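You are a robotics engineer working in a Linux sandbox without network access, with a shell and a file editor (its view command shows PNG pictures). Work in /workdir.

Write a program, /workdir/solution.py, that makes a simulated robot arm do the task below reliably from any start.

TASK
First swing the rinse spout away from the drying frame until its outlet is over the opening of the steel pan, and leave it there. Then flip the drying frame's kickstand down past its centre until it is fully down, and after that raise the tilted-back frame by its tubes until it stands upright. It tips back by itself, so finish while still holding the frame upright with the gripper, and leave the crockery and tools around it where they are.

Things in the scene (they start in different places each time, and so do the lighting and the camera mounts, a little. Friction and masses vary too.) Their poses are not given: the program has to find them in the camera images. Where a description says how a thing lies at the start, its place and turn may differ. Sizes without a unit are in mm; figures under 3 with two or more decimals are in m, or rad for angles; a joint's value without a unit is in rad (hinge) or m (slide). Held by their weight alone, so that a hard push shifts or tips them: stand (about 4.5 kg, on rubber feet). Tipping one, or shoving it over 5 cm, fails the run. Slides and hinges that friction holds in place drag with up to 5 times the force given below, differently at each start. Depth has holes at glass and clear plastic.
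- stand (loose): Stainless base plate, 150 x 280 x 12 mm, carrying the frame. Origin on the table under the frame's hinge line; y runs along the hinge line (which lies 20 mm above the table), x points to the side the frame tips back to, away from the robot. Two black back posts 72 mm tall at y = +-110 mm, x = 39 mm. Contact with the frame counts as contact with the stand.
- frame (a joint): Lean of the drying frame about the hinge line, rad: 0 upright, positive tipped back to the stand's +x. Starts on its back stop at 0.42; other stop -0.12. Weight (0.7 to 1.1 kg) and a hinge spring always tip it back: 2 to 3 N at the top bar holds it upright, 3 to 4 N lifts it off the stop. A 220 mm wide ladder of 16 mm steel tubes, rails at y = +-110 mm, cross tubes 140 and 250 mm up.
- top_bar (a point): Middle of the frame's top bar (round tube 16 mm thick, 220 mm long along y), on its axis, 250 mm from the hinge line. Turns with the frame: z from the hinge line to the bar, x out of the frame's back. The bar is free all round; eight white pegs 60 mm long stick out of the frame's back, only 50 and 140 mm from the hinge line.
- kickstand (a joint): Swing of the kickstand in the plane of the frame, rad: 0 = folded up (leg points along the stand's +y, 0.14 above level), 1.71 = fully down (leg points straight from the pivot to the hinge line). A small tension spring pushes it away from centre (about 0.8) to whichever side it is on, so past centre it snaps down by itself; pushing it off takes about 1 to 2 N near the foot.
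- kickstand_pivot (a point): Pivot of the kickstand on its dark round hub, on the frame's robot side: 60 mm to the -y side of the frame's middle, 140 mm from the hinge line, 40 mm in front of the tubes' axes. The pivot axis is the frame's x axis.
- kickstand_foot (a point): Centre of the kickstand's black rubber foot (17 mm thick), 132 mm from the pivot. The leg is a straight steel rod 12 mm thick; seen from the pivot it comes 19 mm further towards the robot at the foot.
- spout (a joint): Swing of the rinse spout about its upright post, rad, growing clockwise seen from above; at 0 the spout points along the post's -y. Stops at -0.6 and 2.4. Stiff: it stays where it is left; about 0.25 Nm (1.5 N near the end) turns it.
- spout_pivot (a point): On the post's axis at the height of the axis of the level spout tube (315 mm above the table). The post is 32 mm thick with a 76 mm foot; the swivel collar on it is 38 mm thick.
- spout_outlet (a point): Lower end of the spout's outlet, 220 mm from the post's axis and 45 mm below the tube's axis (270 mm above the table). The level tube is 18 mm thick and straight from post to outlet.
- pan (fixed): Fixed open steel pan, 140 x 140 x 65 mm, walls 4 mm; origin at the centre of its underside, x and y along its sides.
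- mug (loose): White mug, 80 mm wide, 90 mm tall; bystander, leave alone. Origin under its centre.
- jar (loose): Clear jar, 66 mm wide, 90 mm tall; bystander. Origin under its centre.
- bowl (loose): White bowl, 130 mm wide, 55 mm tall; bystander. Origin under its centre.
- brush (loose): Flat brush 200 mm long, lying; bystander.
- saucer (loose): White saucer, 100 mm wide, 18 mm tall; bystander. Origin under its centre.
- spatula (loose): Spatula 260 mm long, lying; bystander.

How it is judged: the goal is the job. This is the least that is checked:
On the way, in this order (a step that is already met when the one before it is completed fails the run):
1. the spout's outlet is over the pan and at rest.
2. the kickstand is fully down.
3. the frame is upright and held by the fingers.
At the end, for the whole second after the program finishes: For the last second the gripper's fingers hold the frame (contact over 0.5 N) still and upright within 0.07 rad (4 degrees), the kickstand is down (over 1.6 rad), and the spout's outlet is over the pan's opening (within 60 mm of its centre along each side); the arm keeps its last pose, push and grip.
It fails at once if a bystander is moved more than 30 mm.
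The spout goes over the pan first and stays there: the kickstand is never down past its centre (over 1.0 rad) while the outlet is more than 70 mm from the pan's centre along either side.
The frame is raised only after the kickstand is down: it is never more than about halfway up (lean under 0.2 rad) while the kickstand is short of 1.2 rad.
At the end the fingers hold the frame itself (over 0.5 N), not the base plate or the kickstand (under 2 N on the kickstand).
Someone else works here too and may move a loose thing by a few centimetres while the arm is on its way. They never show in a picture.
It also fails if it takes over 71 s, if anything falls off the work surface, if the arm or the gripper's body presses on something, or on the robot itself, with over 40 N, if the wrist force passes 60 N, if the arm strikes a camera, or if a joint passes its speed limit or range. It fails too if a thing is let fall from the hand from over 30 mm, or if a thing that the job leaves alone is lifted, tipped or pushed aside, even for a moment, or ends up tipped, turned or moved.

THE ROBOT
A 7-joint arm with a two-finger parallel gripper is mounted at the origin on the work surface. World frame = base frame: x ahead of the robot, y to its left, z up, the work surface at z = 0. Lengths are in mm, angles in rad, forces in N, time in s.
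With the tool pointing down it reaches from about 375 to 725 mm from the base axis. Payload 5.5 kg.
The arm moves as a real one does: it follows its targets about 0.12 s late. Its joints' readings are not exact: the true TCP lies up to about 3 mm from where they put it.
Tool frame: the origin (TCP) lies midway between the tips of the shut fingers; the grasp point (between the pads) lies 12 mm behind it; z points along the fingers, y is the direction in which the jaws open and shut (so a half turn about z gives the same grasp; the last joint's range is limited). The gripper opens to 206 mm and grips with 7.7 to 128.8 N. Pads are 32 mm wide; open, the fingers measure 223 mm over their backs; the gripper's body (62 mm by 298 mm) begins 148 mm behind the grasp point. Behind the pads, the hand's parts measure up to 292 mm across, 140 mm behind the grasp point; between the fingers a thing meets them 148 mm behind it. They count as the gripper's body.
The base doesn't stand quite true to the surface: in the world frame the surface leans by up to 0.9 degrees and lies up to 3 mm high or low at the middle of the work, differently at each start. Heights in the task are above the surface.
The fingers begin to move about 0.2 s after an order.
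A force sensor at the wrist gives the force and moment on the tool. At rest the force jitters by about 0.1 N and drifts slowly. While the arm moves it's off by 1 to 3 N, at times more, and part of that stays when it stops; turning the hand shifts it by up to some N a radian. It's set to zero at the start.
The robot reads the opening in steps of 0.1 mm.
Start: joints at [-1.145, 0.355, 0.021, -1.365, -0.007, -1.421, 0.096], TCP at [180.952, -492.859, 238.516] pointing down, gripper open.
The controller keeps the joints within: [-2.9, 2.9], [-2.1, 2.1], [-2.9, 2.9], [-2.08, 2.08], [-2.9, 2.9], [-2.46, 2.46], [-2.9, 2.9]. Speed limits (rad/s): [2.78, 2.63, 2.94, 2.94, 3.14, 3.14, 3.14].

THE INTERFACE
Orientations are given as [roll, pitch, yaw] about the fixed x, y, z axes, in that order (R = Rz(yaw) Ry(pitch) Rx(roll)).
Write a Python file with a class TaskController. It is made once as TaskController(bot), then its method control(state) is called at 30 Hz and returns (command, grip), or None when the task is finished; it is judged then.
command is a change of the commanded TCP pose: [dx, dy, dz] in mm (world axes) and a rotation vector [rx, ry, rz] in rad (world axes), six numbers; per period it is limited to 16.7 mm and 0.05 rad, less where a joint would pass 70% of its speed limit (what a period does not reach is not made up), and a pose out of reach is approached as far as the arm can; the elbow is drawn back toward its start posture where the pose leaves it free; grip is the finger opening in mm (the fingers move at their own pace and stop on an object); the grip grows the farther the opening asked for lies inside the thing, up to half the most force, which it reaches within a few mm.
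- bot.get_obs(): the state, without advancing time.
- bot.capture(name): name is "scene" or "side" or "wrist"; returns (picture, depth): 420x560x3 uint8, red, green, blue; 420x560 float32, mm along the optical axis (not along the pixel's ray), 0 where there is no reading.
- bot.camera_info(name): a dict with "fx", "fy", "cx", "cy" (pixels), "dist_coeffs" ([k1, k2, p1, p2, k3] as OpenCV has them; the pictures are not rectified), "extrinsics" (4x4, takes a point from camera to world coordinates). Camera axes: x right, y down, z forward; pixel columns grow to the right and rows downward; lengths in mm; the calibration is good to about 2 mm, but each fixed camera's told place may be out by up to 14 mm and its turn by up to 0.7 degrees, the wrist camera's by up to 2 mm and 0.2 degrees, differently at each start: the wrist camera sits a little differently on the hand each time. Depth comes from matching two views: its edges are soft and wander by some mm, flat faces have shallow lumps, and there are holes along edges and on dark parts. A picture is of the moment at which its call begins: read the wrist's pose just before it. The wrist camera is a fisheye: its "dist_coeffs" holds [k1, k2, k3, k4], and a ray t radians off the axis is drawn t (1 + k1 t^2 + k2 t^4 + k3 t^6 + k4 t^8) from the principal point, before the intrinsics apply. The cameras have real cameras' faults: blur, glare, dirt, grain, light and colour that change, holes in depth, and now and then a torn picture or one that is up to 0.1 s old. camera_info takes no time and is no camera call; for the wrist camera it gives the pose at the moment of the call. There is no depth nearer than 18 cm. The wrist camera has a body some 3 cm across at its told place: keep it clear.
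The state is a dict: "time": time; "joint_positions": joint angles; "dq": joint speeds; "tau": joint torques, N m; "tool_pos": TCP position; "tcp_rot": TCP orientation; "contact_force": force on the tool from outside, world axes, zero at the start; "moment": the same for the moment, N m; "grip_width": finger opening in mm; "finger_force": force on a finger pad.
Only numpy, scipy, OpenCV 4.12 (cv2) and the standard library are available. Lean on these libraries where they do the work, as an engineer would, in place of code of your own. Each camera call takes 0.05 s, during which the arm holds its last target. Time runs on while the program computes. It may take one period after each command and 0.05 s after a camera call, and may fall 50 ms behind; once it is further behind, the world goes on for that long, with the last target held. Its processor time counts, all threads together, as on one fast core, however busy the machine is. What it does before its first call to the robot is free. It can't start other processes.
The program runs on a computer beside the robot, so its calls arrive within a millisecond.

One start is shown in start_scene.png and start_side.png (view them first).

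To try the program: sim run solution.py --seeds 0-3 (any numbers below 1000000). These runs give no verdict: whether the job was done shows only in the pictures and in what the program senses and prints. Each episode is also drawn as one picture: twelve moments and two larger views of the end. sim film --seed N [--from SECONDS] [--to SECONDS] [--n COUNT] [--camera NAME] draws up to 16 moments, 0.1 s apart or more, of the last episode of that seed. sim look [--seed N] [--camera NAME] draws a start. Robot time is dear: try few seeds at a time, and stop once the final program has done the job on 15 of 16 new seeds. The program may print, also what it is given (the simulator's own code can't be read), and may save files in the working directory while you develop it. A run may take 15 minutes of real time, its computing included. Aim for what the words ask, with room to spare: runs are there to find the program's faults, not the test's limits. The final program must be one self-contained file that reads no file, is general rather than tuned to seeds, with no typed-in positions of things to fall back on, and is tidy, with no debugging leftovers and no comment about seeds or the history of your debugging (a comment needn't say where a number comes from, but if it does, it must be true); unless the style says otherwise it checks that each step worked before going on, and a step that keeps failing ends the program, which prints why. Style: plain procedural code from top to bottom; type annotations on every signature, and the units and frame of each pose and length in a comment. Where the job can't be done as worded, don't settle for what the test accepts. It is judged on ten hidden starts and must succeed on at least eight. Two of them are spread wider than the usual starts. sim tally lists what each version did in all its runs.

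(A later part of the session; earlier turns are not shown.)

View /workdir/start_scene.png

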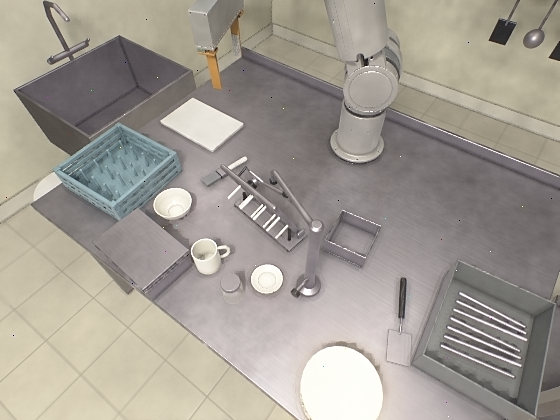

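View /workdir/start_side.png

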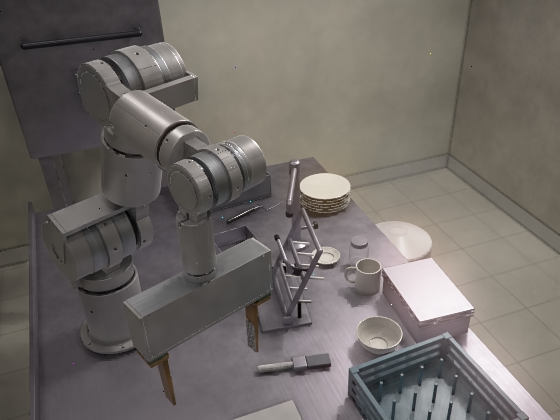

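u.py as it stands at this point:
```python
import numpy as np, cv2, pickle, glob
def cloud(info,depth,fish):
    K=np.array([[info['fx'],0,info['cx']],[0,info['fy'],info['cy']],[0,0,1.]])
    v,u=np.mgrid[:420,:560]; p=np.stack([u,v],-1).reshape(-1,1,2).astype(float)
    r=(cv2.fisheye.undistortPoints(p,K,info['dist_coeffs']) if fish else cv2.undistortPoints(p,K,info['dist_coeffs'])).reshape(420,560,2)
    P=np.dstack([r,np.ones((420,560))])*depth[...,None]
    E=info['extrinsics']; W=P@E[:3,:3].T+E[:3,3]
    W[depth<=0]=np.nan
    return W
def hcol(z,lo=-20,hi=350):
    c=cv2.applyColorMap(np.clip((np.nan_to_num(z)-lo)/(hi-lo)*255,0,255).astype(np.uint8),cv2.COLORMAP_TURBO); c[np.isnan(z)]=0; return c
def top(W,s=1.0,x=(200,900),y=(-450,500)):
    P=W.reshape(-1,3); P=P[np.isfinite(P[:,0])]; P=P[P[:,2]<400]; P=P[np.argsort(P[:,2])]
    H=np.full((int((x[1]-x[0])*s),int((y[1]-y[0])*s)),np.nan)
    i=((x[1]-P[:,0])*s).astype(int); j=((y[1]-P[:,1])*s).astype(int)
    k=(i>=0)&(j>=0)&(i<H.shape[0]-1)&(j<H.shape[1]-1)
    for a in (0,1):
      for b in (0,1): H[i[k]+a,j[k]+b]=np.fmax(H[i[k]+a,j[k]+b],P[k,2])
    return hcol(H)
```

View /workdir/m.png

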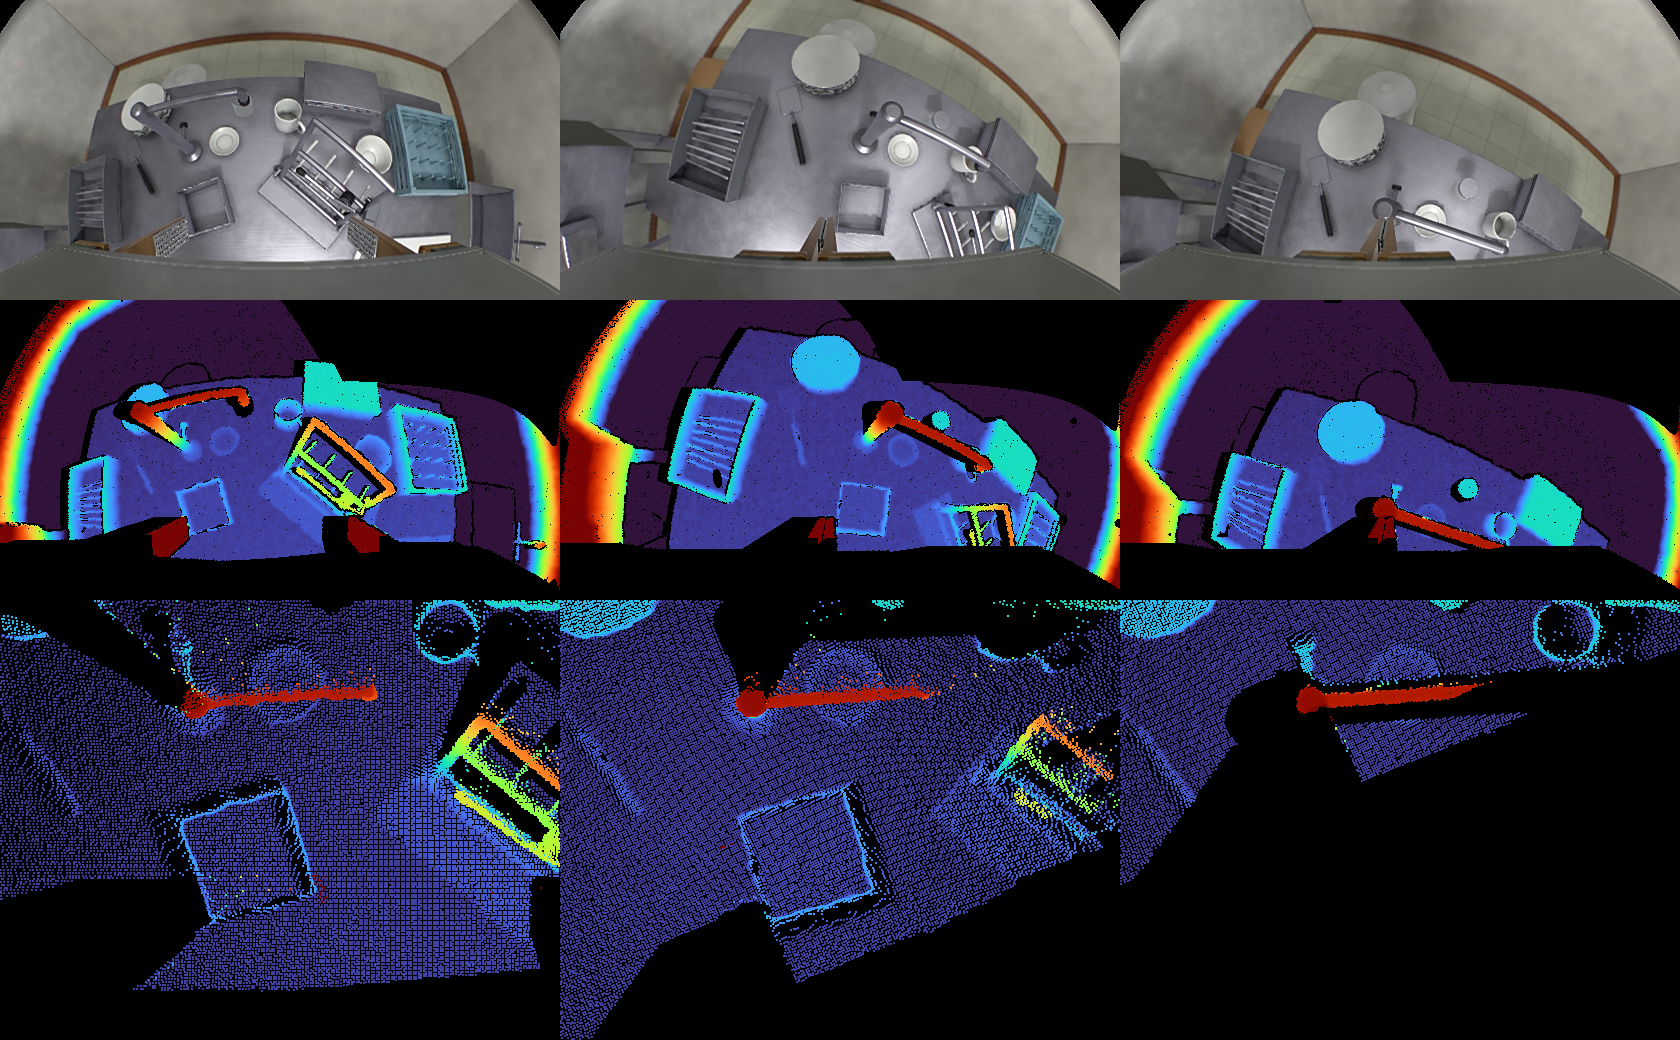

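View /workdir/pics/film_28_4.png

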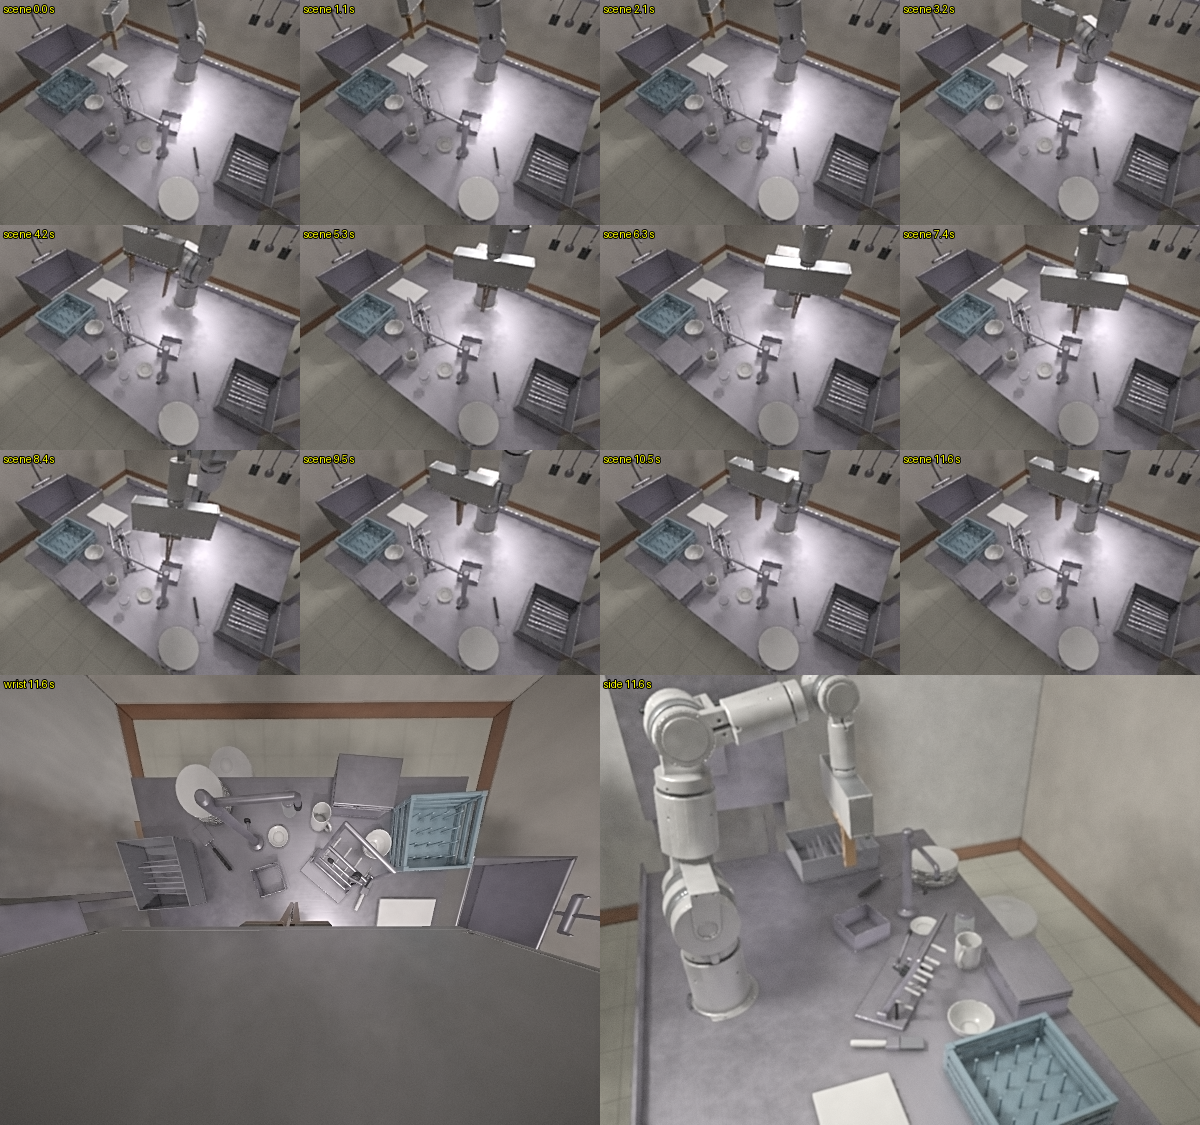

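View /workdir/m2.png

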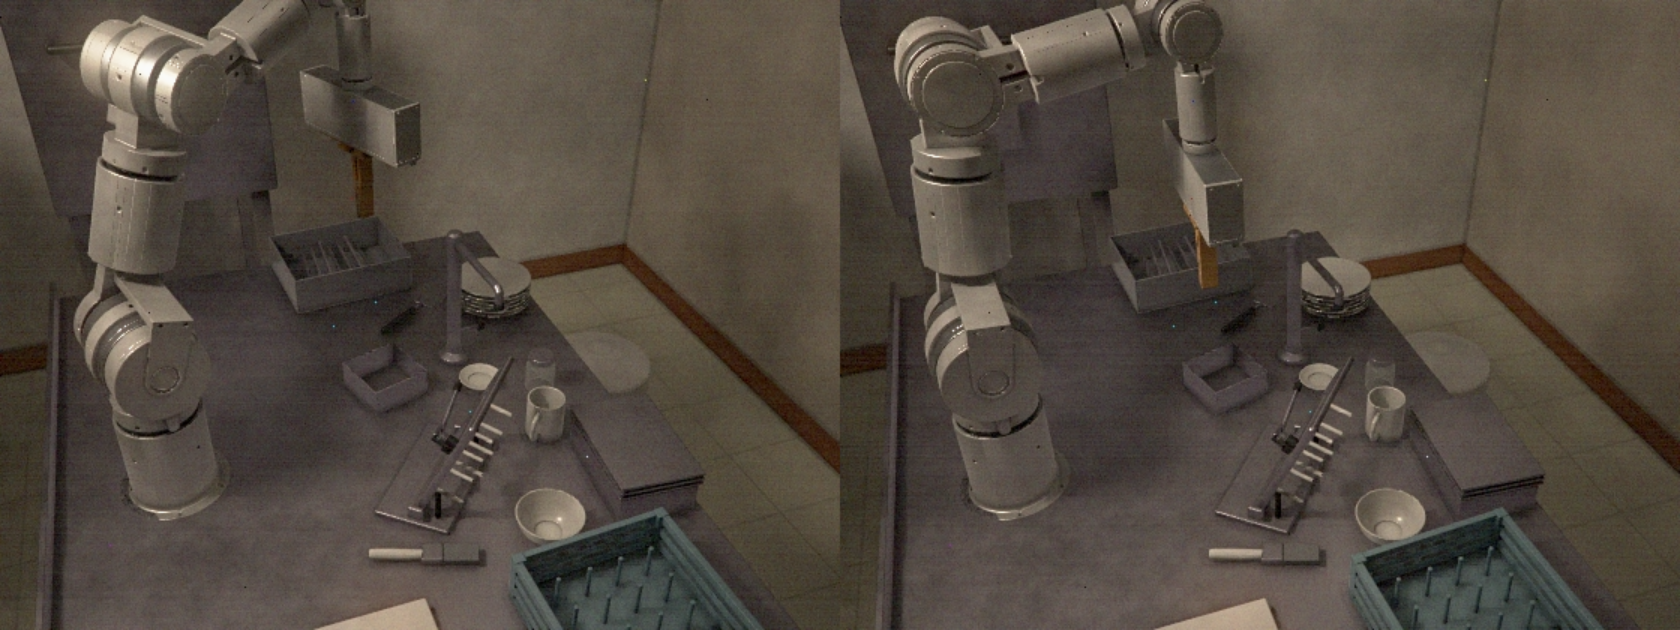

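```bash
cd /workdir; cat > kin.py <<'E'
from u import *
from scipy.spatial.transform import Rotation as R
from scipy.optimize import least_squares
def fk(q,L,sg=(1,-1,1)):
    T=R.identity(); p=np.array([0,0,L[0]])
    T=R.from_euler('ZYZ',[q[0],sg[0]*q[1],q[2]]); e=p+T.apply([0,0,L[1]])
    T=T*R.from_euler('YZ',[-q[3],q[4]]); w=e+T.apply([0,0,L[2]])
    T=T*R.from_euler('YZ',[-q[5],q[6]]); return w+T.apply([0,0,L[3]]),T
if __name__=='__main__':
    V,log=pickle.load(open('data/sv_1081.05.pkl','rb'))
    log=log[::5]
    r=least_squares(lambda L:np.concatenate([fk(s['joint_positions'],L)[0]-s['tool_pos'] for s in log]),[300,400,400,400])
    print(r.x,np.abs(r.fun).max())
    for s in log[::15]: print((fk(s['joint_positions'],r.x)[1].inv()*R.from_euler('xyz',s['tcp_rot'])).as_rotvec())
    ims=[]
    for f in sorted(glob.glob('data/sc_*')):
        d=pickle.load(open(f,'rb')); W=cloud(d[0][0],np.median([x[2] for x in d],0),0)
        ims.append(top(W,0.36,(200,900),(-350,560)))
    cv2.imwrite('m.png',np.vstack([np.hstack(ims[i:i+6]) for i in range(0,24,6)]))
E
python3 kin.py
```

View /workdir/m.png

```text
[359.34972704 535.97376627 363.01524939 574.78568881] 57.8808391228568
[ 2.82367479e-16 -4.61359168e-16 -3.14159265e+00]
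[-2.17991781e-17 -2.23441576e-16 -3.14159265e+00]
[-6.32176165e-16 -7.35722261e-17  3.14159265e+00]
[4.35983562e-16 3.05188494e-16 3.14159265e+00]
```

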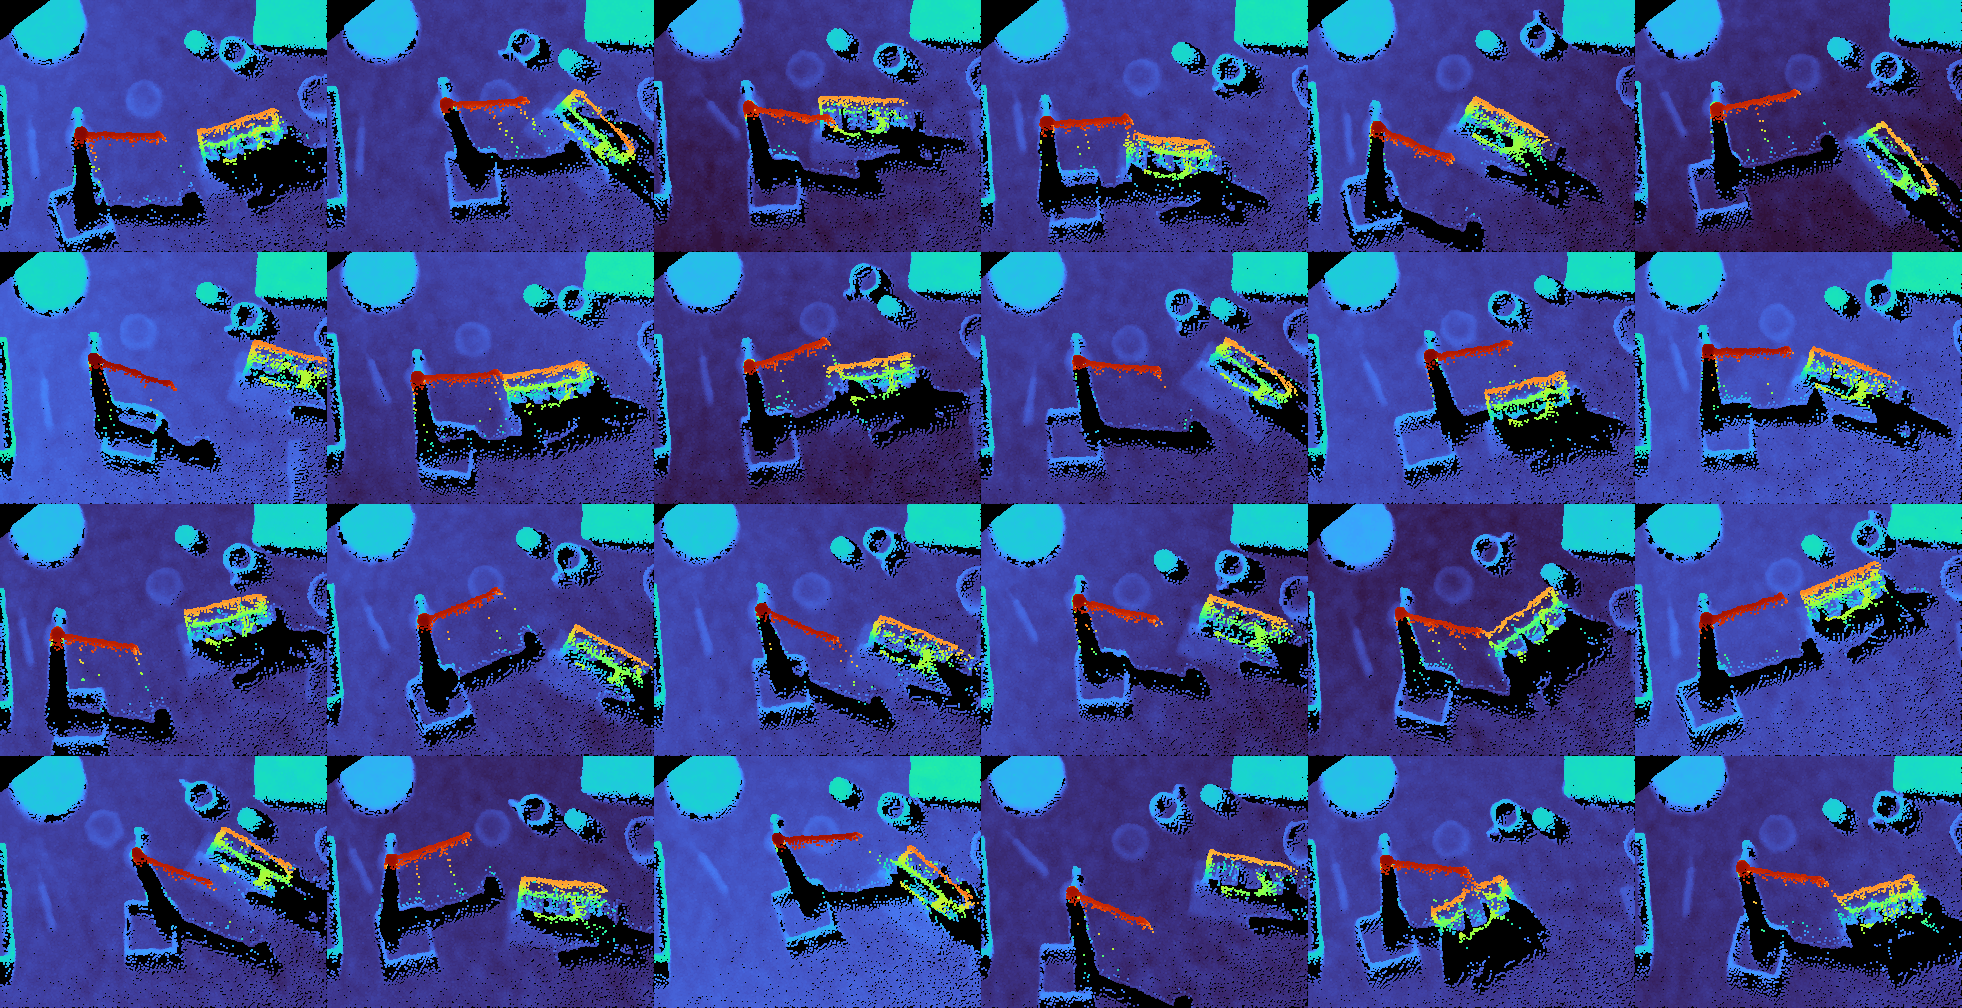

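```bash
cd /workdir; cat > kin.py <<'E'
from u import *
from scipy.spatial.transform import Rotation as R
def frames(q):
    T=R.identity(); out=[T]
    for a,x in zip('ZYZYZYZ',q*np.array([1,1,1,-1,1,-1,1])):
        T=T*R.from_euler(a,x); out.append(T)
    return out
V,log=pickle.load(open('data/sv_1081.05.pkl','rb'))
A=[];b=[]
idx=[(0,2),(1,0),(1,1),(2,2),(2,0),(3,0),(3,1),(4,2),(4,0),(5,0),(5,1),(7,2),(6,0),(6,1)]
for s in log:
    F=frames(s['joint_positions']); A.append(np.array([F[i].as_matrix()[:,j] for i,j in idx]).T); b.append(s['tool_pos'])
A=np.vstack(A);b=np.concatenate(b); x=np.linalg.lstsq(A,b,rcond=None)[0]
print(dict(zip(idx,x.round(2))),np.abs(A@x-b).max())
E
python3 kin.py
```

```text
{(0, 2): np.float64(332.98), (1, 0): np.float64(0.0), (1, 1): np.float64(99.8), (2, 2): np.float64(458.28), (2, 0): np.float64(-0.0), (3, 0): np.float64(0.0), (3, 1): np.float64(-82.68), (4, 2): np.float64(365.45), (4, 0): np.float64(-0.0), (5, 0): np.float64(0.0), (5, 1): np.float64(-31.9), (7, 2): np.float64(469.24), (6, 0): np.float64(-0.0), (6, 1): np.float64(-31.9)} 8.526512829121202e-13
```

```bash
cd /workdir; cat > solution.py <<'E'
"""Swing the spout over the pan, flip the kickstand down, raise the drying frame and hold it.

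Units: lengths in mm, angles in rad, forces in N, times in s.
A pose is a 4x4 matrix that takes points from the frame it names to the table frame.
Frames:
  world  the robot's base frame.
  table  the world frame levelled onto the work surface (z = 0 on it); used unless stated.
  tool   origin at the TCP, z along the fingers, y the jaws' travel, wrist camera on the +x side.
  spout  origin on the table under the post, x along the level tube, z up.
  stand  origin on the table under the hinge line, y along it, x to the side the frame tips to.
  ladder the drying frame: origin on the hinge line, z to the top bar, x out of its back.
  pan    origin under its centre, x and y along its sides.
"""
from dataclasses import dataclass
from typing import Any, Callable, Generator, Optional

import cv2
import numpy as np
from scipy import ndimage
from scipy.optimize import least_squares
from scipy.spatial.transform import Rotation

Array = np.ndarray
Order = tuple[Array, float]  # change of the TCP pose (mm, rad; world axes), finger opening (mm)
Steps = Generator[Order, None, Any]

# Arm. Lengths in mm.
RATE = 30.0  # control periods per s
SHOULDER = np.array([0.0, 0.0, 333.0])  # world frame
WRIST_TO_TCP = 469.0  # along the tool's z
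EASY_STRETCH = (480.0, 740.0)  # shoulder to wrist, well away from the elbow's limits
TRAVEL_HEIGHT = 390.0  # of the TCP over the table, clear of the spout
TRAVEL_SPEED = 300.0  # mm/s, mean over a move
NEAR_SPEED = 90.0  # mm/s, next to things
PUSH_SPEED = 60.0  # mm/s, in contact
TURN_SPEED = 0.8  # rad/s
BUMP_FORCE = 14.0  # N, stops a move that should touch nothing
PUSH_FORCE = 25.0  # N, stops a move in contact
PAD_DEPTH = 15.0  # from the fingertips to the axis of a tube between the pads
TRIES = 3

# Things. Lengths in mm. A tube is a row: one end (3), the other end (3), radius.
SPOUT_HEIGHT = 315.0
SPOUT_LENGTH = 220.0
SPOUT_HOLD = 165.0  # from the post's axis to where the fingers take the tube
SPOUT_TUBES = np.array([  # spout frame
    [0, 0, SPOUT_HEIGHT, SPOUT_LENGTH, 0, SPOUT_HEIGHT, 9],
    [0, 0, 120, 0, 0, 290, 16],
    [0, 0, 305, 0, 0, 320, 19]], float)
PAN_HALF = 68.0  # from the centre to the middle of a wall
PAN_MARGIN = 35.0  # the outlet counts as placed this near the pan's centre along each side
HINGE_HEIGHT = 20.0
BAR_RADIUS = 250.0  # from the hinge line to the top bar
REST_LEAN = 0.42  # rad
LADDER_TUBES = np.array([  # ladder frame
    [0, -110, BAR_RADIUS, 0, 110, BAR_RADIUS, 8],
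    [0, -110, 140, 0, 110, 140, 8],
    [0, -110, 80, 0, -110, BAR_RADIUS, 8],
    [0, 110, 80, 0, 110, BAR_RADIUS, 8]], float)
KICK_PIVOT = np.array([-40.0, -60.0, 140.0])  # ladder frame
KICK_LENGTH = 132.0
KICK_SPLAY = 19.0  # how much further along the ladder's -x the foot lies than the pivot
KICK_FOLDED_RISE = 0.14  # rad above level
KICK_PUSH = 92.0  # from the pivot to where the fingertips push the leg
KICK_DOWN = 1.6  # rad

# Search grid for the things: the part of the table frame in front of the robot, mm.
CELL = 6.0
GRID_LOW = np.array([100.0, -560.0, 24.0])
GRID_SHAPE = (140, 220, 56)


class StepFailed(Exception):
    """One try at a step did not work; the message says why."""


@dataclass
class Rig:
    """The robot and what is known of its mounting."""
    bot: Any
    table_from_world: Array  # 4x4, mm
    rays: dict[str, Array]  # per camera: each pixel's ray in the camera frame, z = 1
    grip: float  # finger opening asked for, mm


# ---------------------------------------------------------------- geometry

def pose(position: Any = (0, 0, 0), turn: Any = (0, 0, 0)) -> Array:
    """4x4 transform from a position (mm) and a rotation vector (rad)."""
    result = np.eye(4)
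    result[:3, :3] = Rotation.from_rotvec(turn).as_matrix()
    result[:3, 3] = position
    return result


def apply(transform: Array, points: Any) -> Array:
    """Points (mm) taken through a 4x4 transform."""
    return np.asarray(points, float) @ transform[:3, :3].T + transform[:3, 3]


def placed(place: Array) -> Array:
    """Pose of a thing from its place: x, y, z (mm) and yaw (rad) in the table frame."""
    return pose(place[:3], (0, 0, place[3]))


def ladder_pose(stand: Array, lean: float) -> Array:
    """Pose of the ladder for a place of the stand and a lean (rad)."""
    return placed(stand) @ pose((0, 0, HINGE_HEIGHT), (0, lean, 0))


def leg_point(swing: float, radius: Any) -> Array:
    """Points of the kickstand's leg (ladder frame, mm) at a swing (rad), radius mm from its pivot."""
    drop = swing - KICK_FOLDED_RISE
    along = np.array([-KICK_SPLAY / KICK_LENGTH, np.cos(drop), -np.sin(drop)])
    return KICK_PIVOT + np.multiply.outer(radius, along)


def wrap(angle: float) -> float:
    """The same angle (rad) within half a turn of zero."""
    return (angle + np.pi) % (2 * np.pi) - np.pi


def bearing(point: Array) -> float:
    """Direction (rad) of a point or vector seen from above."""
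    return float(np.arctan2(point[1], point[0]))


def difference(start: Array, end: Array) -> Array:
    """Shift (mm) and rotation vector (rad) from one pose to another, in their parent's axes."""
    turn = Rotation.from_matrix(end[:3, :3] @ start[:3, :3].T).as_rotvec()
    return np.concatenate([end[:3, 3] - start[:3, 3], turn])


def hand_down(point: Any, yaw: float) -> Array:
    """Tool pose at a point (mm), fingers straight down, its x axis at a yaw (rad)."""
    return pose(point, (0, 0, yaw)) @ pose(turn=(np.pi, 0, 0))


def stretch(tool: Array) -> float:
    """Distance (mm) from the shoulder to the wrist at a tool pose."""
    return float(np.linalg.norm(apply(tool, (0, 0, -WRIST_TO_TCP)) - SHOULDER))


def hand_reaching(point: Array, yaw: float) -> Array:
    """Like hand_down, but far from the base the fingers slant outward to keep the point in reach."""
    tool = hand_down(point, yaw)
    slant = np.clip((stretch(tool) - EASY_STRETCH[1]) / 330.0, 0.0, 0.6)  # rad
    out = bearing(point)
    axis = np.array([np.sin(out), -np.cos(out), 0.0])
    tool[:3, :3] = Rotation.from_rotvec(slant * axis).as_matrix() @ tool[:3, :3]
    return tool


def along_fingers(tool: Array, distance: float) -> Array:
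    """A tool pose moved by a distance (mm) along its own z."""
    return tool @ pose((0, 0, distance))


# ---------------------------------------------------------------- seeing

def pixel_rays(info: dict[str, Any], fisheye: bool) -> Array:
    """Ray of each pixel in the camera frame, scaled to z = 1."""
    matrix = np.array([[info["fx"], 0, info["cx"]], [0, info["fy"], info["cy"]], [0, 0, 1.0]])
    pixels = np.dstack(np.meshgrid(np.arange(560.0), np.arange(420.0))).reshape(-1, 1, 2)
    undistort = cv2.fisheye.undistortPoints if fisheye else cv2.undistortPoints
    flat = undistort(pixels, matrix, np.asarray(info["dist_coeffs"], float))
    return np.dstack([flat.reshape(420, 560, 2), np.ones((420, 560))])


def world_cloud(rig: Rig, camera: str) -> Array:
    """Points (world frame, mm) from the median of three depth pictures; the arm must be still."""
    extrinsics = np.asarray(rig.bot.camera_info(camera)["extrinsics"])
    a, b, c = (rig.bot.capture(camera)[1] for _ in range(3))
    depth = np.maximum(np.minimum(a, b), np.minimum(np.maximum(a, b), c))
    valid = depth > 0
    return apply(extrinsics, rig.rays[camera][valid] * depth[valid][:, None])


def levelling(cloud: Array) -> Array:
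    """Transform (mm) from the world frame to the table frame, from the surface seen in a cloud."""
    near = (np.abs(cloud[:, 2]) < 40) & (np.hypot(cloud[:, 0], cloud[:, 1]) < 800)
    points = cloud[near][::10]
    if len(points) < 200:
        raise StepFailed("the work surface is not in view")
    rows = np.column_stack([points[:, :2], np.ones(len(points))])
    plane = np.array([0.0, 0.0, np.median(points[:, 2])])
    for band in (15.0, 8.0, 5.0, 4.0):  # mm
        keep = np.abs(rows @ plane - points[:, 2]) < band
        plane = np.linalg.lstsq(rows[keep], points[keep, 2], rcond=None)[0]
    return np.linalg.inv(pose((0, 0, plane[2]), (plane[1], -plane[0], 0)))


def things_in(rig: Rig, cloud: Array, table_from_world: Array) -> Array:
    """Those points of a world cloud that lie in the search grid, less the robot (table frame, mm)."""
    points = apply(table_from_world, cloud)
    inside = np.all((points > GRID_LOW) & (points < GRID_LOW + CELL * np.array(GRID_SHAPE)), axis=1)
    points = points[inside & (np.hypot(points[:, 0], points[:, 1]) > 200)]
    x, y, z = apply(np.linalg.inv(tool_pose(rig)), points).T  # tool frame
    jaw = rig.bot.get_obs()["grip_width"] / 2
    fingers = (z < 6) & (np.abs(x) < 24) & (np.abs(y) > jaw - 6) & (np.abs(y) < jaw + 40)
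    return points[~fingers]


def look(rig: Rig) -> Array:
    """What the wrist camera sees standing on the table (table frame, mm)."""
    return things_in(rig, world_cloud(rig, "wrist"), rig.table_from_world)


def axis_points(tubes: Array) -> Array:
    """Points about 18 mm apart along the axes of tubes, in the tubes' frame (mm)."""
    return np.vstack([np.linspace(t[:3], t[3:6], 2 + int(np.linalg.norm(t[3:6] - t[:3]) / 18))
                      for t in tubes])


def search(points: Array, solid: Array, empty: Array, yaws: Array,
           allowed: Optional[Array] = None) -> tuple[Array, float]:
    """Best place (x, y, z in mm, yaw in rad) of a template on the table, and its score up to 1.

    solid and empty are points in the thing's own frame (mm) near which the cloud should and should
    not have points. allowed masks the grid's columns in which the thing's origin may lie.
    """
    counts = np.zeros(GRID_SHAPE, np.uint8)
    counts[tuple(((points - GRID_LOW) // CELL).astype(int).T)] = 1
    close = ndimage.maximum_filter(counts, 3)
    nearness = close + ndimage.maximum_filter(close, 3)  # 2 within one cell, 1 within two
    pad = 40  # cells, more than any template's radius
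    layers = np.pad(nearness.transpose(2, 0, 1), ((0, 0), (pad, pad), (pad, pad))).astype(np.int16)
    rows, columns = GRID_SHAPE[:2]
    best, best_score = np.zeros(4), -np.inf
    for yaw in yaws:
        score = np.zeros((rows, columns), np.int16)
        for template, add in ((solid, np.add), (empty, np.subtract)):
            offsets = apply(pose((CELL / 2, CELL / 2, -GRID_LOW[2]), (0, 0, yaw)), template)
            for i, j, k in (offsets // CELL).astype(int) + (pad, pad, 0):
                add(score, layers[k, i:i + rows, j:j + columns], out=score)
        smooth = cv2.blur(score.astype(np.float32), (3, 3))
        _, peak, _, (j, i) = cv2.minMaxLoc(smooth, allowed)
        if peak > best_score:
            best_score = peak
            best = np.array([GRID_LOW[0] + CELL * (i + 0.5), GRID_LOW[1] + CELL * (j + 0.5), 0, yaw])
    return best, best_score / (2 * len(solid))


def tube_gaps(points: Array, tubes: Array) -> Array:
    """Signed distance (mm) from each point to the nearest tube's surface, all in one frame."""
    axes = tubes[:, 3:6] - tubes[:, :3]
    offsets = points[:, None] - tubes[:, :3]
    share = np.clip((offsets * axes).sum(2) / (axes * axes).sum(1), 0, 1)
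    return (np.linalg.norm(offsets - share[..., None] * axes, axis=2) - tubes[:, 6]).min(1)


def fit_tubes(points: Array, tubes: Array, pose_of: Callable[[Array], Array], guess: Array) -> Array:
    """Refine the parameters of pose_of until the tubes, given in that pose's frame, fit the points."""
    def gaps(parameters: Array, subset: Array) -> Array:
        return tube_gaps(apply(np.linalg.inv(pose_of(parameters)), subset), tubes)

    for band in (16.0, 7.0):  # mm
        points = points[gaps(guess, points) < band]
        if len(points) < 60:
            raise StepFailed("too few depth points on the tubes")
        subset = points[::1 + len(points) // 700]
        guess = least_squares(gaps, guess, args=(subset,), loss="cauchy", f_scale=2.0,
                              x_scale="jac", max_nfev=15).x
    return guess


def find_spout(points: Array) -> Array:
    """Place of the spout frame: x, y, z (mm) and yaw (rad) in the table frame."""
    points = points[points[:, 2] > 100]
    beside = np.array([[x, y, SPOUT_HEIGHT] for x in (80, 130, 180) for y in (-40, 40)])
    guess, score = search(points, axis_points(SPOUT_TUBES), beside, np.arange(-np.pi, np.pi, 0.06))
    if score < 0.35:
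        raise StepFailed(f"the spout is not in view (match {score:.2f})")
    return fit_tubes(points, SPOUT_TUBES, placed, guess)


def find_pan(points: Array, spout: Array) -> Array:
    """Place of the pan (table frame; mm, rad), looked for where the outlet can reach."""
    def square(half: float, height: float, count: int) -> Array:
        side = np.array([[half, y, height] for y in np.linspace(-half, half, count, endpoint=False)])
        return np.vstack([apply(pose(turn=(0, 0, n * np.pi / 2)), side) for n in range(4)])

    x, y = GRID_LOW[:2, None, None] + CELL * (np.indices(GRID_SHAPE[:2]) + 0.5)
    ring = np.abs(np.hypot(x - spout[0], y - spout[1]) - SPOUT_LENGTH) < 60
    clear = np.vstack([square(PAN_HALF - 30, 48, 4), square(PAN_HALF + 30, 48, 4)])
    pan, score = search(points, square(PAN_HALF, 48, 10), clear, np.arange(0, np.pi / 2, 0.05),
                        ring.astype(np.uint8))
    if score < 0.4:
        raise StepFailed(f"the pan is not in view (match {score:.2f})")
    return pan


def find_stand(points: Array, yaws: Array) -> Array:
    """Place of the stand (table frame; mm, rad), from its ladder resting on the back stop."""
    points = points[(points[:, 2] > 70) & (points[:, 2] < 280)]
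    resting = ladder_pose(np.zeros(4), REST_LEAN)
    rungs = np.array([[0, y, 195] for y in np.linspace(-70, 70, 6)])  # the gap between them
    guess, score = search(points, apply(resting, axis_points(LADDER_TUBES)), apply(resting, rungs), yaws)
    if score < 0.35:
        raise StepFailed(f"the drying frame is not in view (match {score:.2f})")
    return fit_tubes(points, LADDER_TUBES, lambda place: ladder_pose(place, REST_LEAN), guess)


def track_stand(points: Array, stand: Array) -> Array:
    """The stand's present place (table frame; mm, rad), given where it was last seen."""
    return find_stand(points, stand[3] + np.arange(-0.4, 0.41, 0.05))


def kickstand_swing(points: Array, ladder: Array) -> float:
    """Swing of the kickstand (rad), given the ladder's pose."""
    local = apply(np.linalg.inv(ladder), points[points[:, 2] > 30]) - KICK_PIVOT
    radius = np.hypot(local[:, 1], local[:, 2])
    off_plane = local[:, 0] + KICK_SPLAY * radius / KICK_LENGTH
    swings = KICK_FOLDED_RISE - np.arctan2(local[:, 2], local[:, 1])
    on_leg = (radius > 50) & (radius < KICK_LENGTH) & (np.abs(off_plane) < 12)
    swings = swings[on_leg & (swings > -0.3) & (swings < 2.0)]
    if len(swings) < 20:
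        raise StepFailed("the kickstand is not in view")
    together = np.abs(swings[:, None] - swings) < 0.12
    return float(np.median(swings[together[together.sum(1).argmax()]]))


def outlet_miss(spout: Array, pan: Array) -> float:
    """How far (mm) the outlet is from the pan's centre along the worse of the pan's sides."""
    outlet = apply(np.linalg.inv(placed(pan)) @ placed(spout), (SPOUT_LENGTH, 0, 0))
    return float(np.abs(outlet[:2]).max())


# ---------------------------------------------------------------- moving

def tool_pose(rig: Rig) -> Array:
    """The measured pose of the tool."""
    state = rig.bot.get_obs()
    turn = Rotation.from_euler("xyz", state["tcp_rot"]).as_rotvec()
    return rig.table_from_world @ pose(state["tool_pos"], turn)


def wait(rig: Rig, seconds: float) -> Steps:
    """Hold the arm's target."""
    for _ in range(round(seconds * RATE)):
        yield np.zeros(6), rig.grip


def set_fingers(rig: Rig, opening: float) -> Steps:
    """Ask for a finger opening (mm) and wait until the fingers have stopped."""
    rig.grip = opening
    yield from wait(rig, 0.3)
    for _ in range(30):
        before = rig.bot.get_obs()["grip_width"]
        yield from wait(rig, 0.1)
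        if abs(rig.bot.get_obs()["grip_width"] - before) < 0.25:
            return


def follow(rig: Rig, path: Callable[[float], Array], speed: float, force_limit: float) -> Steps:
    """Move smoothly along path(0..1), tool poses that start where the tool is, and come to rest.

    speed is the mean in mm/s. If the wrist force changes by force_limit (N) the move fails.
    """
    pieces = np.array([difference(path(u), path(u + 0.1)) for u in np.arange(10) / 10])
    seconds = max(0.4, np.linalg.norm(pieces[:, :3], axis=1).sum() / speed,
                  np.linalg.norm(pieces[:, 3:], axis=1).sum() / TURN_SPEED)
    progress = (1 - np.cos(np.linspace(0, np.pi, int(seconds * RATE) + 1))) / 2
    world_from_table = np.linalg.inv(rig.table_from_world)
    resting_force = np.array(rig.bot.get_obs()["contact_force"])
    last = world_from_table @ path(0.0)
    for u in progress[1:]:
        target = world_from_table @ path(u)
        yield difference(last, target), rig.grip
        last = target
        force = np.linalg.norm(rig.bot.get_obs()["contact_force"] - resting_force)
        if force > force_limit:
            yield from wait(rig, 0.3)
            raise StepFailed(f"the hand met a force of {force:.0f} N")
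    yield from wait(rig, 0.3)


def line(start: Array, end: Array) -> Callable[[float], Array]:
    """The straight path between two tool poses."""
    change = difference(start, end)

    def path(u: float) -> Array:
        tool = pose(turn=u * change[3:]) @ start
        tool[:3, 3] = start[:3, 3] + u * change[:3]
        return tool
    return path


def move(rig: Rig, goal: Array, speed: float, tolerance: float = 1.5) -> Steps:
    """Go straight to a tool pose through free space, to within a tolerance (mm)."""
    for _ in range(TRIES):
        yield from follow(rig, line(tool_pose(rig), goal), speed, BUMP_FORCE)
        error = difference(tool_pose(rig), goal)
        if np.linalg.norm(error[:3]) < tolerance and np.linalg.norm(error[3:]) < 0.03:
            return
    if np.linalg.norm(error[:3]) > tolerance + 4 or np.linalg.norm(error[3:]) > 0.1:
        raise StepFailed(f"the arm stops {np.linalg.norm(error[:3]):.0f} mm short of its goal")


def withdraw(rig: Rig) -> Steps:
    """Draw the fingers back along their own line up to travel height."""
    tool = tool_pose(rig)
    rise = TRAVEL_HEIGHT - tool[2, 3]
    if rise > 10:
        yield from follow(rig, line(tool, along_fingers(tool, rise / tool[2, 2])),
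                          2 * NEAR_SPEED, PUSH_FORCE)


def travel(rig: Rig, goal: Array) -> Steps:
    """Go to a tool pose at travel height, rising first if need be."""
    yield from withdraw(rig)
    yield from move(rig, goal, TRAVEL_SPEED, tolerance=10.0)


def home_on_stand(rig: Rig, stand: Array, aim: Callable[[Array], Array]) -> Steps:
    """Go to the tool pose aim(stand) and look again until the stand is seen where it was aimed at.

    The stand is loose and may be moved meanwhile. Its place is updated in the array given.
    Returns the last points seen (table frame, mm).
    """
    for _ in range(TRIES + 1):
        goal = aim(stand)
        yield from move(rig, goal, NEAR_SPEED)
        points = look(rig)
        stand[:] = track_stand(points, stand)
        if np.linalg.norm(aim(stand)[:3, 3] - goal[:3, 3]) < 4.0:
            return points
    raise StepFailed("the stand is seen in a different place each time")


# ---------------------------------------------------------------- the job

def survey(rig: Rig, spout: Array, stand: Array) -> Steps:
    """Find the spout and the stand roughly with the fixed camera; fills in the two places."""
    yield from wait(rig, 0.1)
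    cloud = world_cloud(rig, "scene")
    points = things_in(rig, cloud, levelling(cloud))
    spout[:] = find_spout(points)
    stand[:] = find_stand(points, np.arange(-np.pi / 2, np.pi / 2, 0.06))


def spout_grasp(spout: Array, yaw: float) -> Array:
    """Tool pose with the level tube between the pads when the spout points at a yaw (rad)."""
    point = apply(pose(spout[:3], (0, 0, yaw)), (SPOUT_HOLD, 0, SPOUT_HEIGHT))
    return along_fingers(hand_reaching(point, yaw + np.pi), PAD_DEPTH)


def swing_spout(rig: Rig, spout: Array) -> Steps:
    """Take the spout's tube loosely between the pads and lead it round to over the pan."""
    out = bearing(spout)
    radius = max(np.hypot(spout[0], spout[1]) - 260.0, 400.0)
    view = hand_reaching(np.array([radius * np.cos(out), radius * np.sin(out), TRAVEL_HEIGHT]), out)
    yield from travel(rig, view)
    cloud = world_cloud(rig, "wrist")
    rig.table_from_world = levelling(cloud)
    points = things_in(rig, cloud, rig.table_from_world)
    spout[:] = find_spout(points)
    pan = find_pan(points, spout)
    if outlet_miss(spout, pan) < PAN_MARGIN:
        return

    rig.grip = 70.0
    yield from travel(rig, along_fingers(spout_grasp(spout, spout[3]), -90.0))
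    spout[:] = fit_tubes(look(rig), SPOUT_TUBES, placed, spout)
    yield from move(rig, spout_grasp(spout, spout[3]), NEAR_SPEED)
    yield from set_fingers(rig, 26.0)
    sweep = wrap(bearing(pan - spout) - spout[3])
    try:
        yield from follow(rig, lambda u: spout_grasp(spout, spout[3] + u * sweep),
                          1.3 * PUSH_SPEED, PUSH_FORCE)
    except StepFailed:
        yield from set_fingers(rig, 70.0)
        raise
    yield from set_fingers(rig, 70.0)

    yield from travel(rig, view)
    spout[:] = find_spout(look(rig))
    miss = outlet_miss(spout, pan)
    print(f"spout: outlet {miss:.0f} mm from the pan's centre")
    if miss > PAN_MARGIN:
        raise StepFailed(f"the outlet is {miss:.0f} mm from the pan's centre")


def stand_view(stand: Array) -> Array:
    """Tool pose at travel height from which the camera sees the ladder's front and the kickstand."""
    return hand_reaching(apply(placed(stand), (-70, -20, TRAVEL_HEIGHT)), stand[3])


def kick_pose(stand: Array, swing: float) -> Array:
    """Tool pose with the fingertips where the leg would be at a swing (rad).

    The gripper's body lies along the hinge line, in front of the ladder, and leans to the
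    stand's -y, away from the spout.
    """
    point = apply(ladder_pose(stand, REST_LEAN), leg_point(swing, KICK_PUSH))
    return hand_down(point, stand[3]) @ pose(turn=(0.15, 0, 0))


def lower_kickstand(rig: Rig, stand: Array) -> Steps:
    """Push the kickstand's leg round its pivot with shut fingertips until it snaps down."""
    rig.grip = 0.0
    yield from travel(rig, stand_view(stand))
    points = look(rig)
    stand[:] = track_stand(points, stand)
    swing = kickstand_swing(points, ladder_pose(stand, REST_LEAN))
    if swing > KICK_DOWN:
        return

    start = swing - 0.4  # rad, leaves the fingertips 30 mm short of the leg
    end = max(1.25, swing + 0.1)
    yield from home_on_stand(rig, stand, lambda place: kick_pose(place, start))
    yield from follow(rig, lambda u: kick_pose(stand, start + u * (end - start)), PUSH_SPEED, PUSH_FORCE)

    yield from travel(rig, stand_view(stand))
    points = look(rig)
    stand[:] = track_stand(points, stand)
    swing = kickstand_swing(points, ladder_pose(stand, REST_LEAN))
    print(f"kickstand: at {swing:.2f} rad")
    if swing < KICK_DOWN:
        raise StepFailed(f"the kickstand is only at {swing:.2f} rad")


def bar_grasp(stand: Array) -> Array:
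    """Tool pose in the ladder frame that holds the middle of the top bar.

    Of the two ways round, it takes the one that turns the last joint less; of the slants, the one
    nearest to vertical over the raise that keeps the elbow easy at both of its ends.
    """
    side = np.pi / 2 if wrap(stand[3] - bearing(stand)) < 0 else -np.pi / 2

    def grasp(slant: float) -> Array:
        return along_fingers(pose((0, 0, BAR_RADIUS), (0, slant, 0)) @ hand_down((0, 0, 0), side), PAD_DEPTH)

    def cost(slant: float) -> float:
        far = stretch(along_fingers(ladder_pose(stand, REST_LEAN) @ grasp(slant), -70.0))
        near = stretch(ladder_pose(stand, 0.0) @ grasp(slant))
        strain = max(far - EASY_STRETCH[1], 0.0) + max(EASY_STRETCH[0] - near, 0.0)  # mm
        return strain + 50.0 * abs(slant + REST_LEAN / 2)

    return grasp(min(np.arange(-0.6, 0.0, 0.02), key=cost))


def check_held(rig: Rig) -> None:
    """Fail unless the fingers are pressing on a tube of the ladder's thickness."""
    state = rig.bot.get_obs()
    if not (12.0 < state["grip_width"] < 21.0 and state["finger_force"] > 2.0):
        raise StepFailed(f"the top bar is not in the fingers (opening {state['grip_width']:.1f} mm, "
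                         f"{state['finger_force']:.1f} N)")


def lean_in_hand(rig: Rig, stand: Array, grasp: Array) -> float:
    """Lean (rad) of the ladder if its top bar is where the tool holds it."""
    bar = apply(np.linalg.inv(placed(stand)) @ tool_pose(rig) @ np.linalg.inv(grasp), (0, 0, BAR_RADIUS))
    return float(np.arctan2(bar[0], bar[2] - HINGE_HEIGHT))


def turn_ladder(rig: Rig, stand: Array, grasp: Array, goal: float, force_limit: float) -> Steps:
    """Turn the held ladder about its hinge line to a lean (rad), the hand turning with it."""
    start = lean_in_hand(rig, stand, grasp)
    yield from follow(rig, lambda u: ladder_pose(stand, start + u * (goal - start)) @ grasp,
                      0.7 * PUSH_SPEED, force_limit)


def raise_ladder(rig: Rig, stand: Array) -> Steps:
    """Grip the top bar, turn the ladder upright and keep hold of it."""
    grasp = bar_grasp(stand)

    def grasp_pose(place: Array) -> Array:
        # A little ahead of the stop, so that the closing fingers lift the ladder off it.
        return ladder_pose(place, REST_LEAN - 0.015) @ grasp

    def hover_pose(place: Array) -> Array:
        return along_fingers(grasp_pose(place), -60.0)

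    rig.grip = 100.0
    yield from travel(rig, along_fingers(grasp_pose(stand), -140.0))
    yield from home_on_stand(rig, stand, hover_pose)
    yield from home_on_stand(rig, stand, grasp_pose)
    try:
        yield from set_fingers(rig, 32.0)
        for opening in np.linspace(32.0, 15.0, 20):
            rig.grip = opening
            yield from wait(rig, 1 / RATE)
        yield from set_fingers(rig, 15.0)
        check_held(rig)
        yield from turn_ladder(rig, stand, grasp, 0.0, PUSH_FORCE)
        check_held(rig)
        points = look(rig)
        seen = fit_tubes(points, LADDER_TUBES, lambda p: ladder_pose(p[:4], p[4]), np.append(stand, 0.0))
        print(f"frame: lean {lean_in_hand(rig, stand, grasp):.3f} rad by the arm, {seen[4]:.3f} rad seen")
        if abs(seen[4]) > 0.06:
            raise StepFailed(f"the frame leans by {seen[4]:.2f} rad")
    except StepFailed:
        yield from turn_ladder(rig, stand, grasp, REST_LEAN - 0.015, PUSH_FORCE)
        yield from set_fingers(rig, 100.0)
        raise
    yield from wait(rig, 0.5)


def whole_job(rig: Rig) -> Steps:
    """Do the steps in order, each until its own check passes; give up on one that keeps failing."""
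    spout, stand = np.zeros(4), np.zeros(4)  # places: x, y, z (mm), yaw (rad), table frame
    steps = (("finding the things", lambda: survey(rig, spout, stand)),
             ("swinging the spout", lambda: swing_spout(rig, spout)),
             ("lowering the kickstand", lambda: lower_kickstand(rig, stand)),
             ("raising the frame", lambda: raise_ladder(rig, stand)))
    for name, step in steps:
        for attempt in range(1, TRIES + 1):
            try:
                yield from step()
                break
            except StepFailed as reason:
                print(f"{name}, try {attempt} of {TRIES}: {reason}")
        else:
            print(f"stopped: {name} keeps failing")
            return
    print("done: holding the frame upright")


class TaskController:
    """Hands out the job's orders, one per control period."""

    def __init__(self, bot: Any) -> None:
        rays = {name: pixel_rays(bot.camera_info(name), name == "wrist") for name in ("scene", "wrist")}
        self.orders = whole_job(Rig(bot, np.eye(4), rays, bot.get_obs()["grip_width"]))

    def control(self, state: dict[str, Any]) -> Optional[Order]:
        return next(self.orders, None)
E
cat > off.py <<'E'
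from u import *
import solution as S, time
np.set_printoptions(precision=2,suppress=True,linewidth=160)
_s=S.search
def search(*a):
    r=_s(*a); print('[%.2f]'%r[1],end=''); return r
S.search=search
class B:
    def get_obs(s): return dict(tool_pos=np.array([181,-493,238.]),tcp_rot=[np.pi,0,-1.22],grip_width=206)
rig=S.Rig(B(),np.eye(4),{},0)
def go(W,pan=False):
    c=W.reshape(-1,3); c=c[np.isfinite(c[:,0])]; t=time.process_time()
    p=S.things_in(rig,c,S.levelling(c))
    try:
        sp=S.find_spout(p); print(sp,end=''); 
        pn=S.find_pan(p,sp); print(pn[[0,1,3]],'%.0f'%np.linalg.norm((pn-sp)[:2]),end='')
    except S.StepFailed as e: print(e,end='')
    try:
        st=S.find_stand(p,np.arange(-np.pi/2,np.pi/2,.06)); print(st,end='')
        print(' k %.2f'%S.kickstand_swing(p,S.ladder_pose(st,.42)),end='')
    except S.StepFailed as e: print(e,end='')
    print(' t %.2f'%(time.process_time()-t))
for f in sorted(glob.glob('data/sc_*')):
    d=pickle.load(open(f,'rb')); print(f[8:15],end=''); go(cloud(d[0][0],np.median([x[2] for x in d],0),0))
for f in sorted(glob.glob('data/sv_*')):
    print(f)
    for v in pickle.load(open(f,'rb'))[0]:
        if v[0]=='wrist': go(cloud(v[1],v[3],1))
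E
OMP_NUM_THREADS=1 python3 off.py
```

```text
1041.22[0.99][526.06 340.65   0.29  -1.61][0.76][313.  337.    0.4] 213[0.98][ 467.36 -125.1    -9.32    0.32] k 0.03 t 0.22
1043.53[0.99][608.81 226.93  -0.09  -1.54][0.79][409.   157.     0.15] 212[0.95][ 498.38 -145.4    -1.     -0.78] k 0.07 t 0.21
1050.94[0.99][604.41 292.58   0.31  -1.74][0.63][397.  223.    1.5] 219[0.83][527.89  -8.29  -6.59   0.  ] k 0.16 t 0.20
1052.59[0.99][559.2  376.62   1.33  -1.54][0.58][349.  307.    0.2] 221[0.85][421.62  52.28  -5.31  -0.07] k 0.10 t 0.21
1052.90[1.00][543.43 374.27   0.73  -1.98][0.70][343.  385.    0.2] 201[0.87][483.19  48.51  -7.41  -0.5 ] k 0.04 t 0.20
1056.53[0.99][600.05 335.32   1.61  -1.38][0.60][379.   331.     0.25] 221[0.95][ 409.39 -120.11   -6.09   -0.85]the kickstand is not in view t 0.20
1056.69[0.99][598.09 302.21   1.09  -1.92][0.71][403.  193.    1.3] 224[0.87][ 519.47 -228.86   -7.06   -0.24] k 0.12 t 0.20
1057.06[0.99][553.47 305.85   1.26  -1.54][0.60][349.   229.     0.05] 218[0.94][479.19 -54.88  -6.21   0.12] k -0.00 t 0.21
1059.20[0.99][587.21 294.23  -2.02  -1.25][0.70][379.   241.     0.25] 215[0.74][501.68 -43.56  -5.22   0.12] k 0.06 t 0.21
1065.60[1.00][596.04 290.12  -0.12  -1.69][0.49][391.  301.    0.1] 205[0.94][ 511.23 -152.41   -8.87   -0.66] k 0.02 t 0.21
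1066.85[0.99][607.03 222.86   2.2   -1.44][0.69][379.   235.     0.25] 228[0.94][436.62 -58.45  -9.12   0.19]the kickstand is not in view t 0.20
1069.43[0.99][622.18 356.82  -3.32  -1.51][0.56][415.   307.     0.05] 213[0.86][494.84  -5.3   -6.05  -0.38] k 0.06 t 0.20
1069.55[0.99][533.31 403.84  -0.43  -1.75][0.68][307.   343.     0.05] 234[0.92][530.34 -84.44  -6.34   0.21] k 0.06 t 0.21
1069.83[0.99][576.78 294.8    1.79  -1.21][0.68][367.   253.     0.25] 214[0.91][ 421.88 -184.37   -4.21   -0.5 ]the kickstand is not in view t 0.20
1070.24[1.00][602.73 263.47   2.68  -1.99][0.62][403.   211.     0.15] 207[0.85][ 449.98 -130.72    4.78   -0.43] k 0.25 t 0.20
1070.36[0.99][630.69 294.97   0.83  -1.83][0.76][421. 223.   0.] 222[0.89][ 510.72 -145.17   -9.04   -0.35] k 0.09 t 0.20
1070.95[1.00][589.92 302.3   -0.19  -1.82][0.73][373.   235.     1.35] 227[0.96][516.41 -83.92  -7.33   0.68] k 0.05 t 0.21
1071.36[0.98][574.94 362.62  -0.88  -1.28][0.72][355.   355.     0.35] 220[0.86][597.15 -47.15  -5.53   0.39] k 0.15 t 0.21
1074.55[1.00][625.97 179.61  -0.93  -1.99][0.76][427. 145.   0.] 202[0.95][ 555.74 -107.14   -6.63   -0.52] k 0.05 t 0.21
1075.41[0.99][605.42 382.49   0.52  -1.27][0.65][409.  349.    0.2] 199[0.93][449.51 -75.8   -8.02  -0.13] k 0.10 t 0.21
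1081.05[1.00][660.7  213.87  -1.01  -1.53][0.61][475.  145.    0.3] 198[0.93][ 494.18 -172.95    4.29   -0.73] k 0.21 t 0.21
1085.45[1.00][518.49 306.75  -0.73  -2.  ][0.56][301.   331.     1.55] 219[0.68][ 515.08 -160.61  -10.     -0.24] k 0.07 t 0.19
1085.98[1.00][604.17 344.    -0.17  -1.71][0.73][397.  343.    0.3] 207[0.86][424.99  78.33   1.19   0.44] k 0.31 t 0.21
1099.68[1.00][589.53 260.06   1.39  -1.75][0.73][367.  217.    1.3] 227[0.86][ 437.82 -131.22   -8.61    0.24] k 0.09 t 0.20
data/sv_1066.85.pkl
[0.99][609.13 225.55   0.94  -1.41][0.49][385.   241.     0.25] 225[0.98][437.69 -59.49   0.31   0.22] k -0.05 t 0.18
[0.96][609.58 226.1    1.37  -1.42][0.53][391.  241.    0.2] 219[0.90][434.65 -47.56   0.55   0.23]the kickstand is not in view t 0.19
[0.10]the spout is not in view (match 0.10)[0.07]the drying frame is not in view (match 0.07) t 0.10
[0.99][609.31 224.32   1.13  -1.41][0.94][391.  241.    0.2] 219[0.99][437.59 -60.19   0.37   0.22] k -0.06 t 0.18
data/sv_1081.05.pkl
[1.00][669.93 209.8    0.29  -1.49][0.95][481.  145.    0.3] 200[0.98][ 502.08 -171.68   -0.59   -0.7 ] k -0.05 t 0.17
[1.00][671.25 209.39   0.68  -1.5 ][0.97][481.  139.    0.3] 203[0.57][ 501.02 -172.33   -1.44   -0.71] k -0.05 t 0.18
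[0.69][674.72 151.73  -0.03  -1.52][0.37]the pan is not in view (match 0.37)[0.15]the drying frame is not in view (match 0.15) t 0.16
[0.99][670.79 209.89   0.65  -1.5 ][0.97][481.  139.    0.3] 203[0.99][ 502.23 -172.29   -0.59   -0.7 ] k -0.05 t 0.18
```

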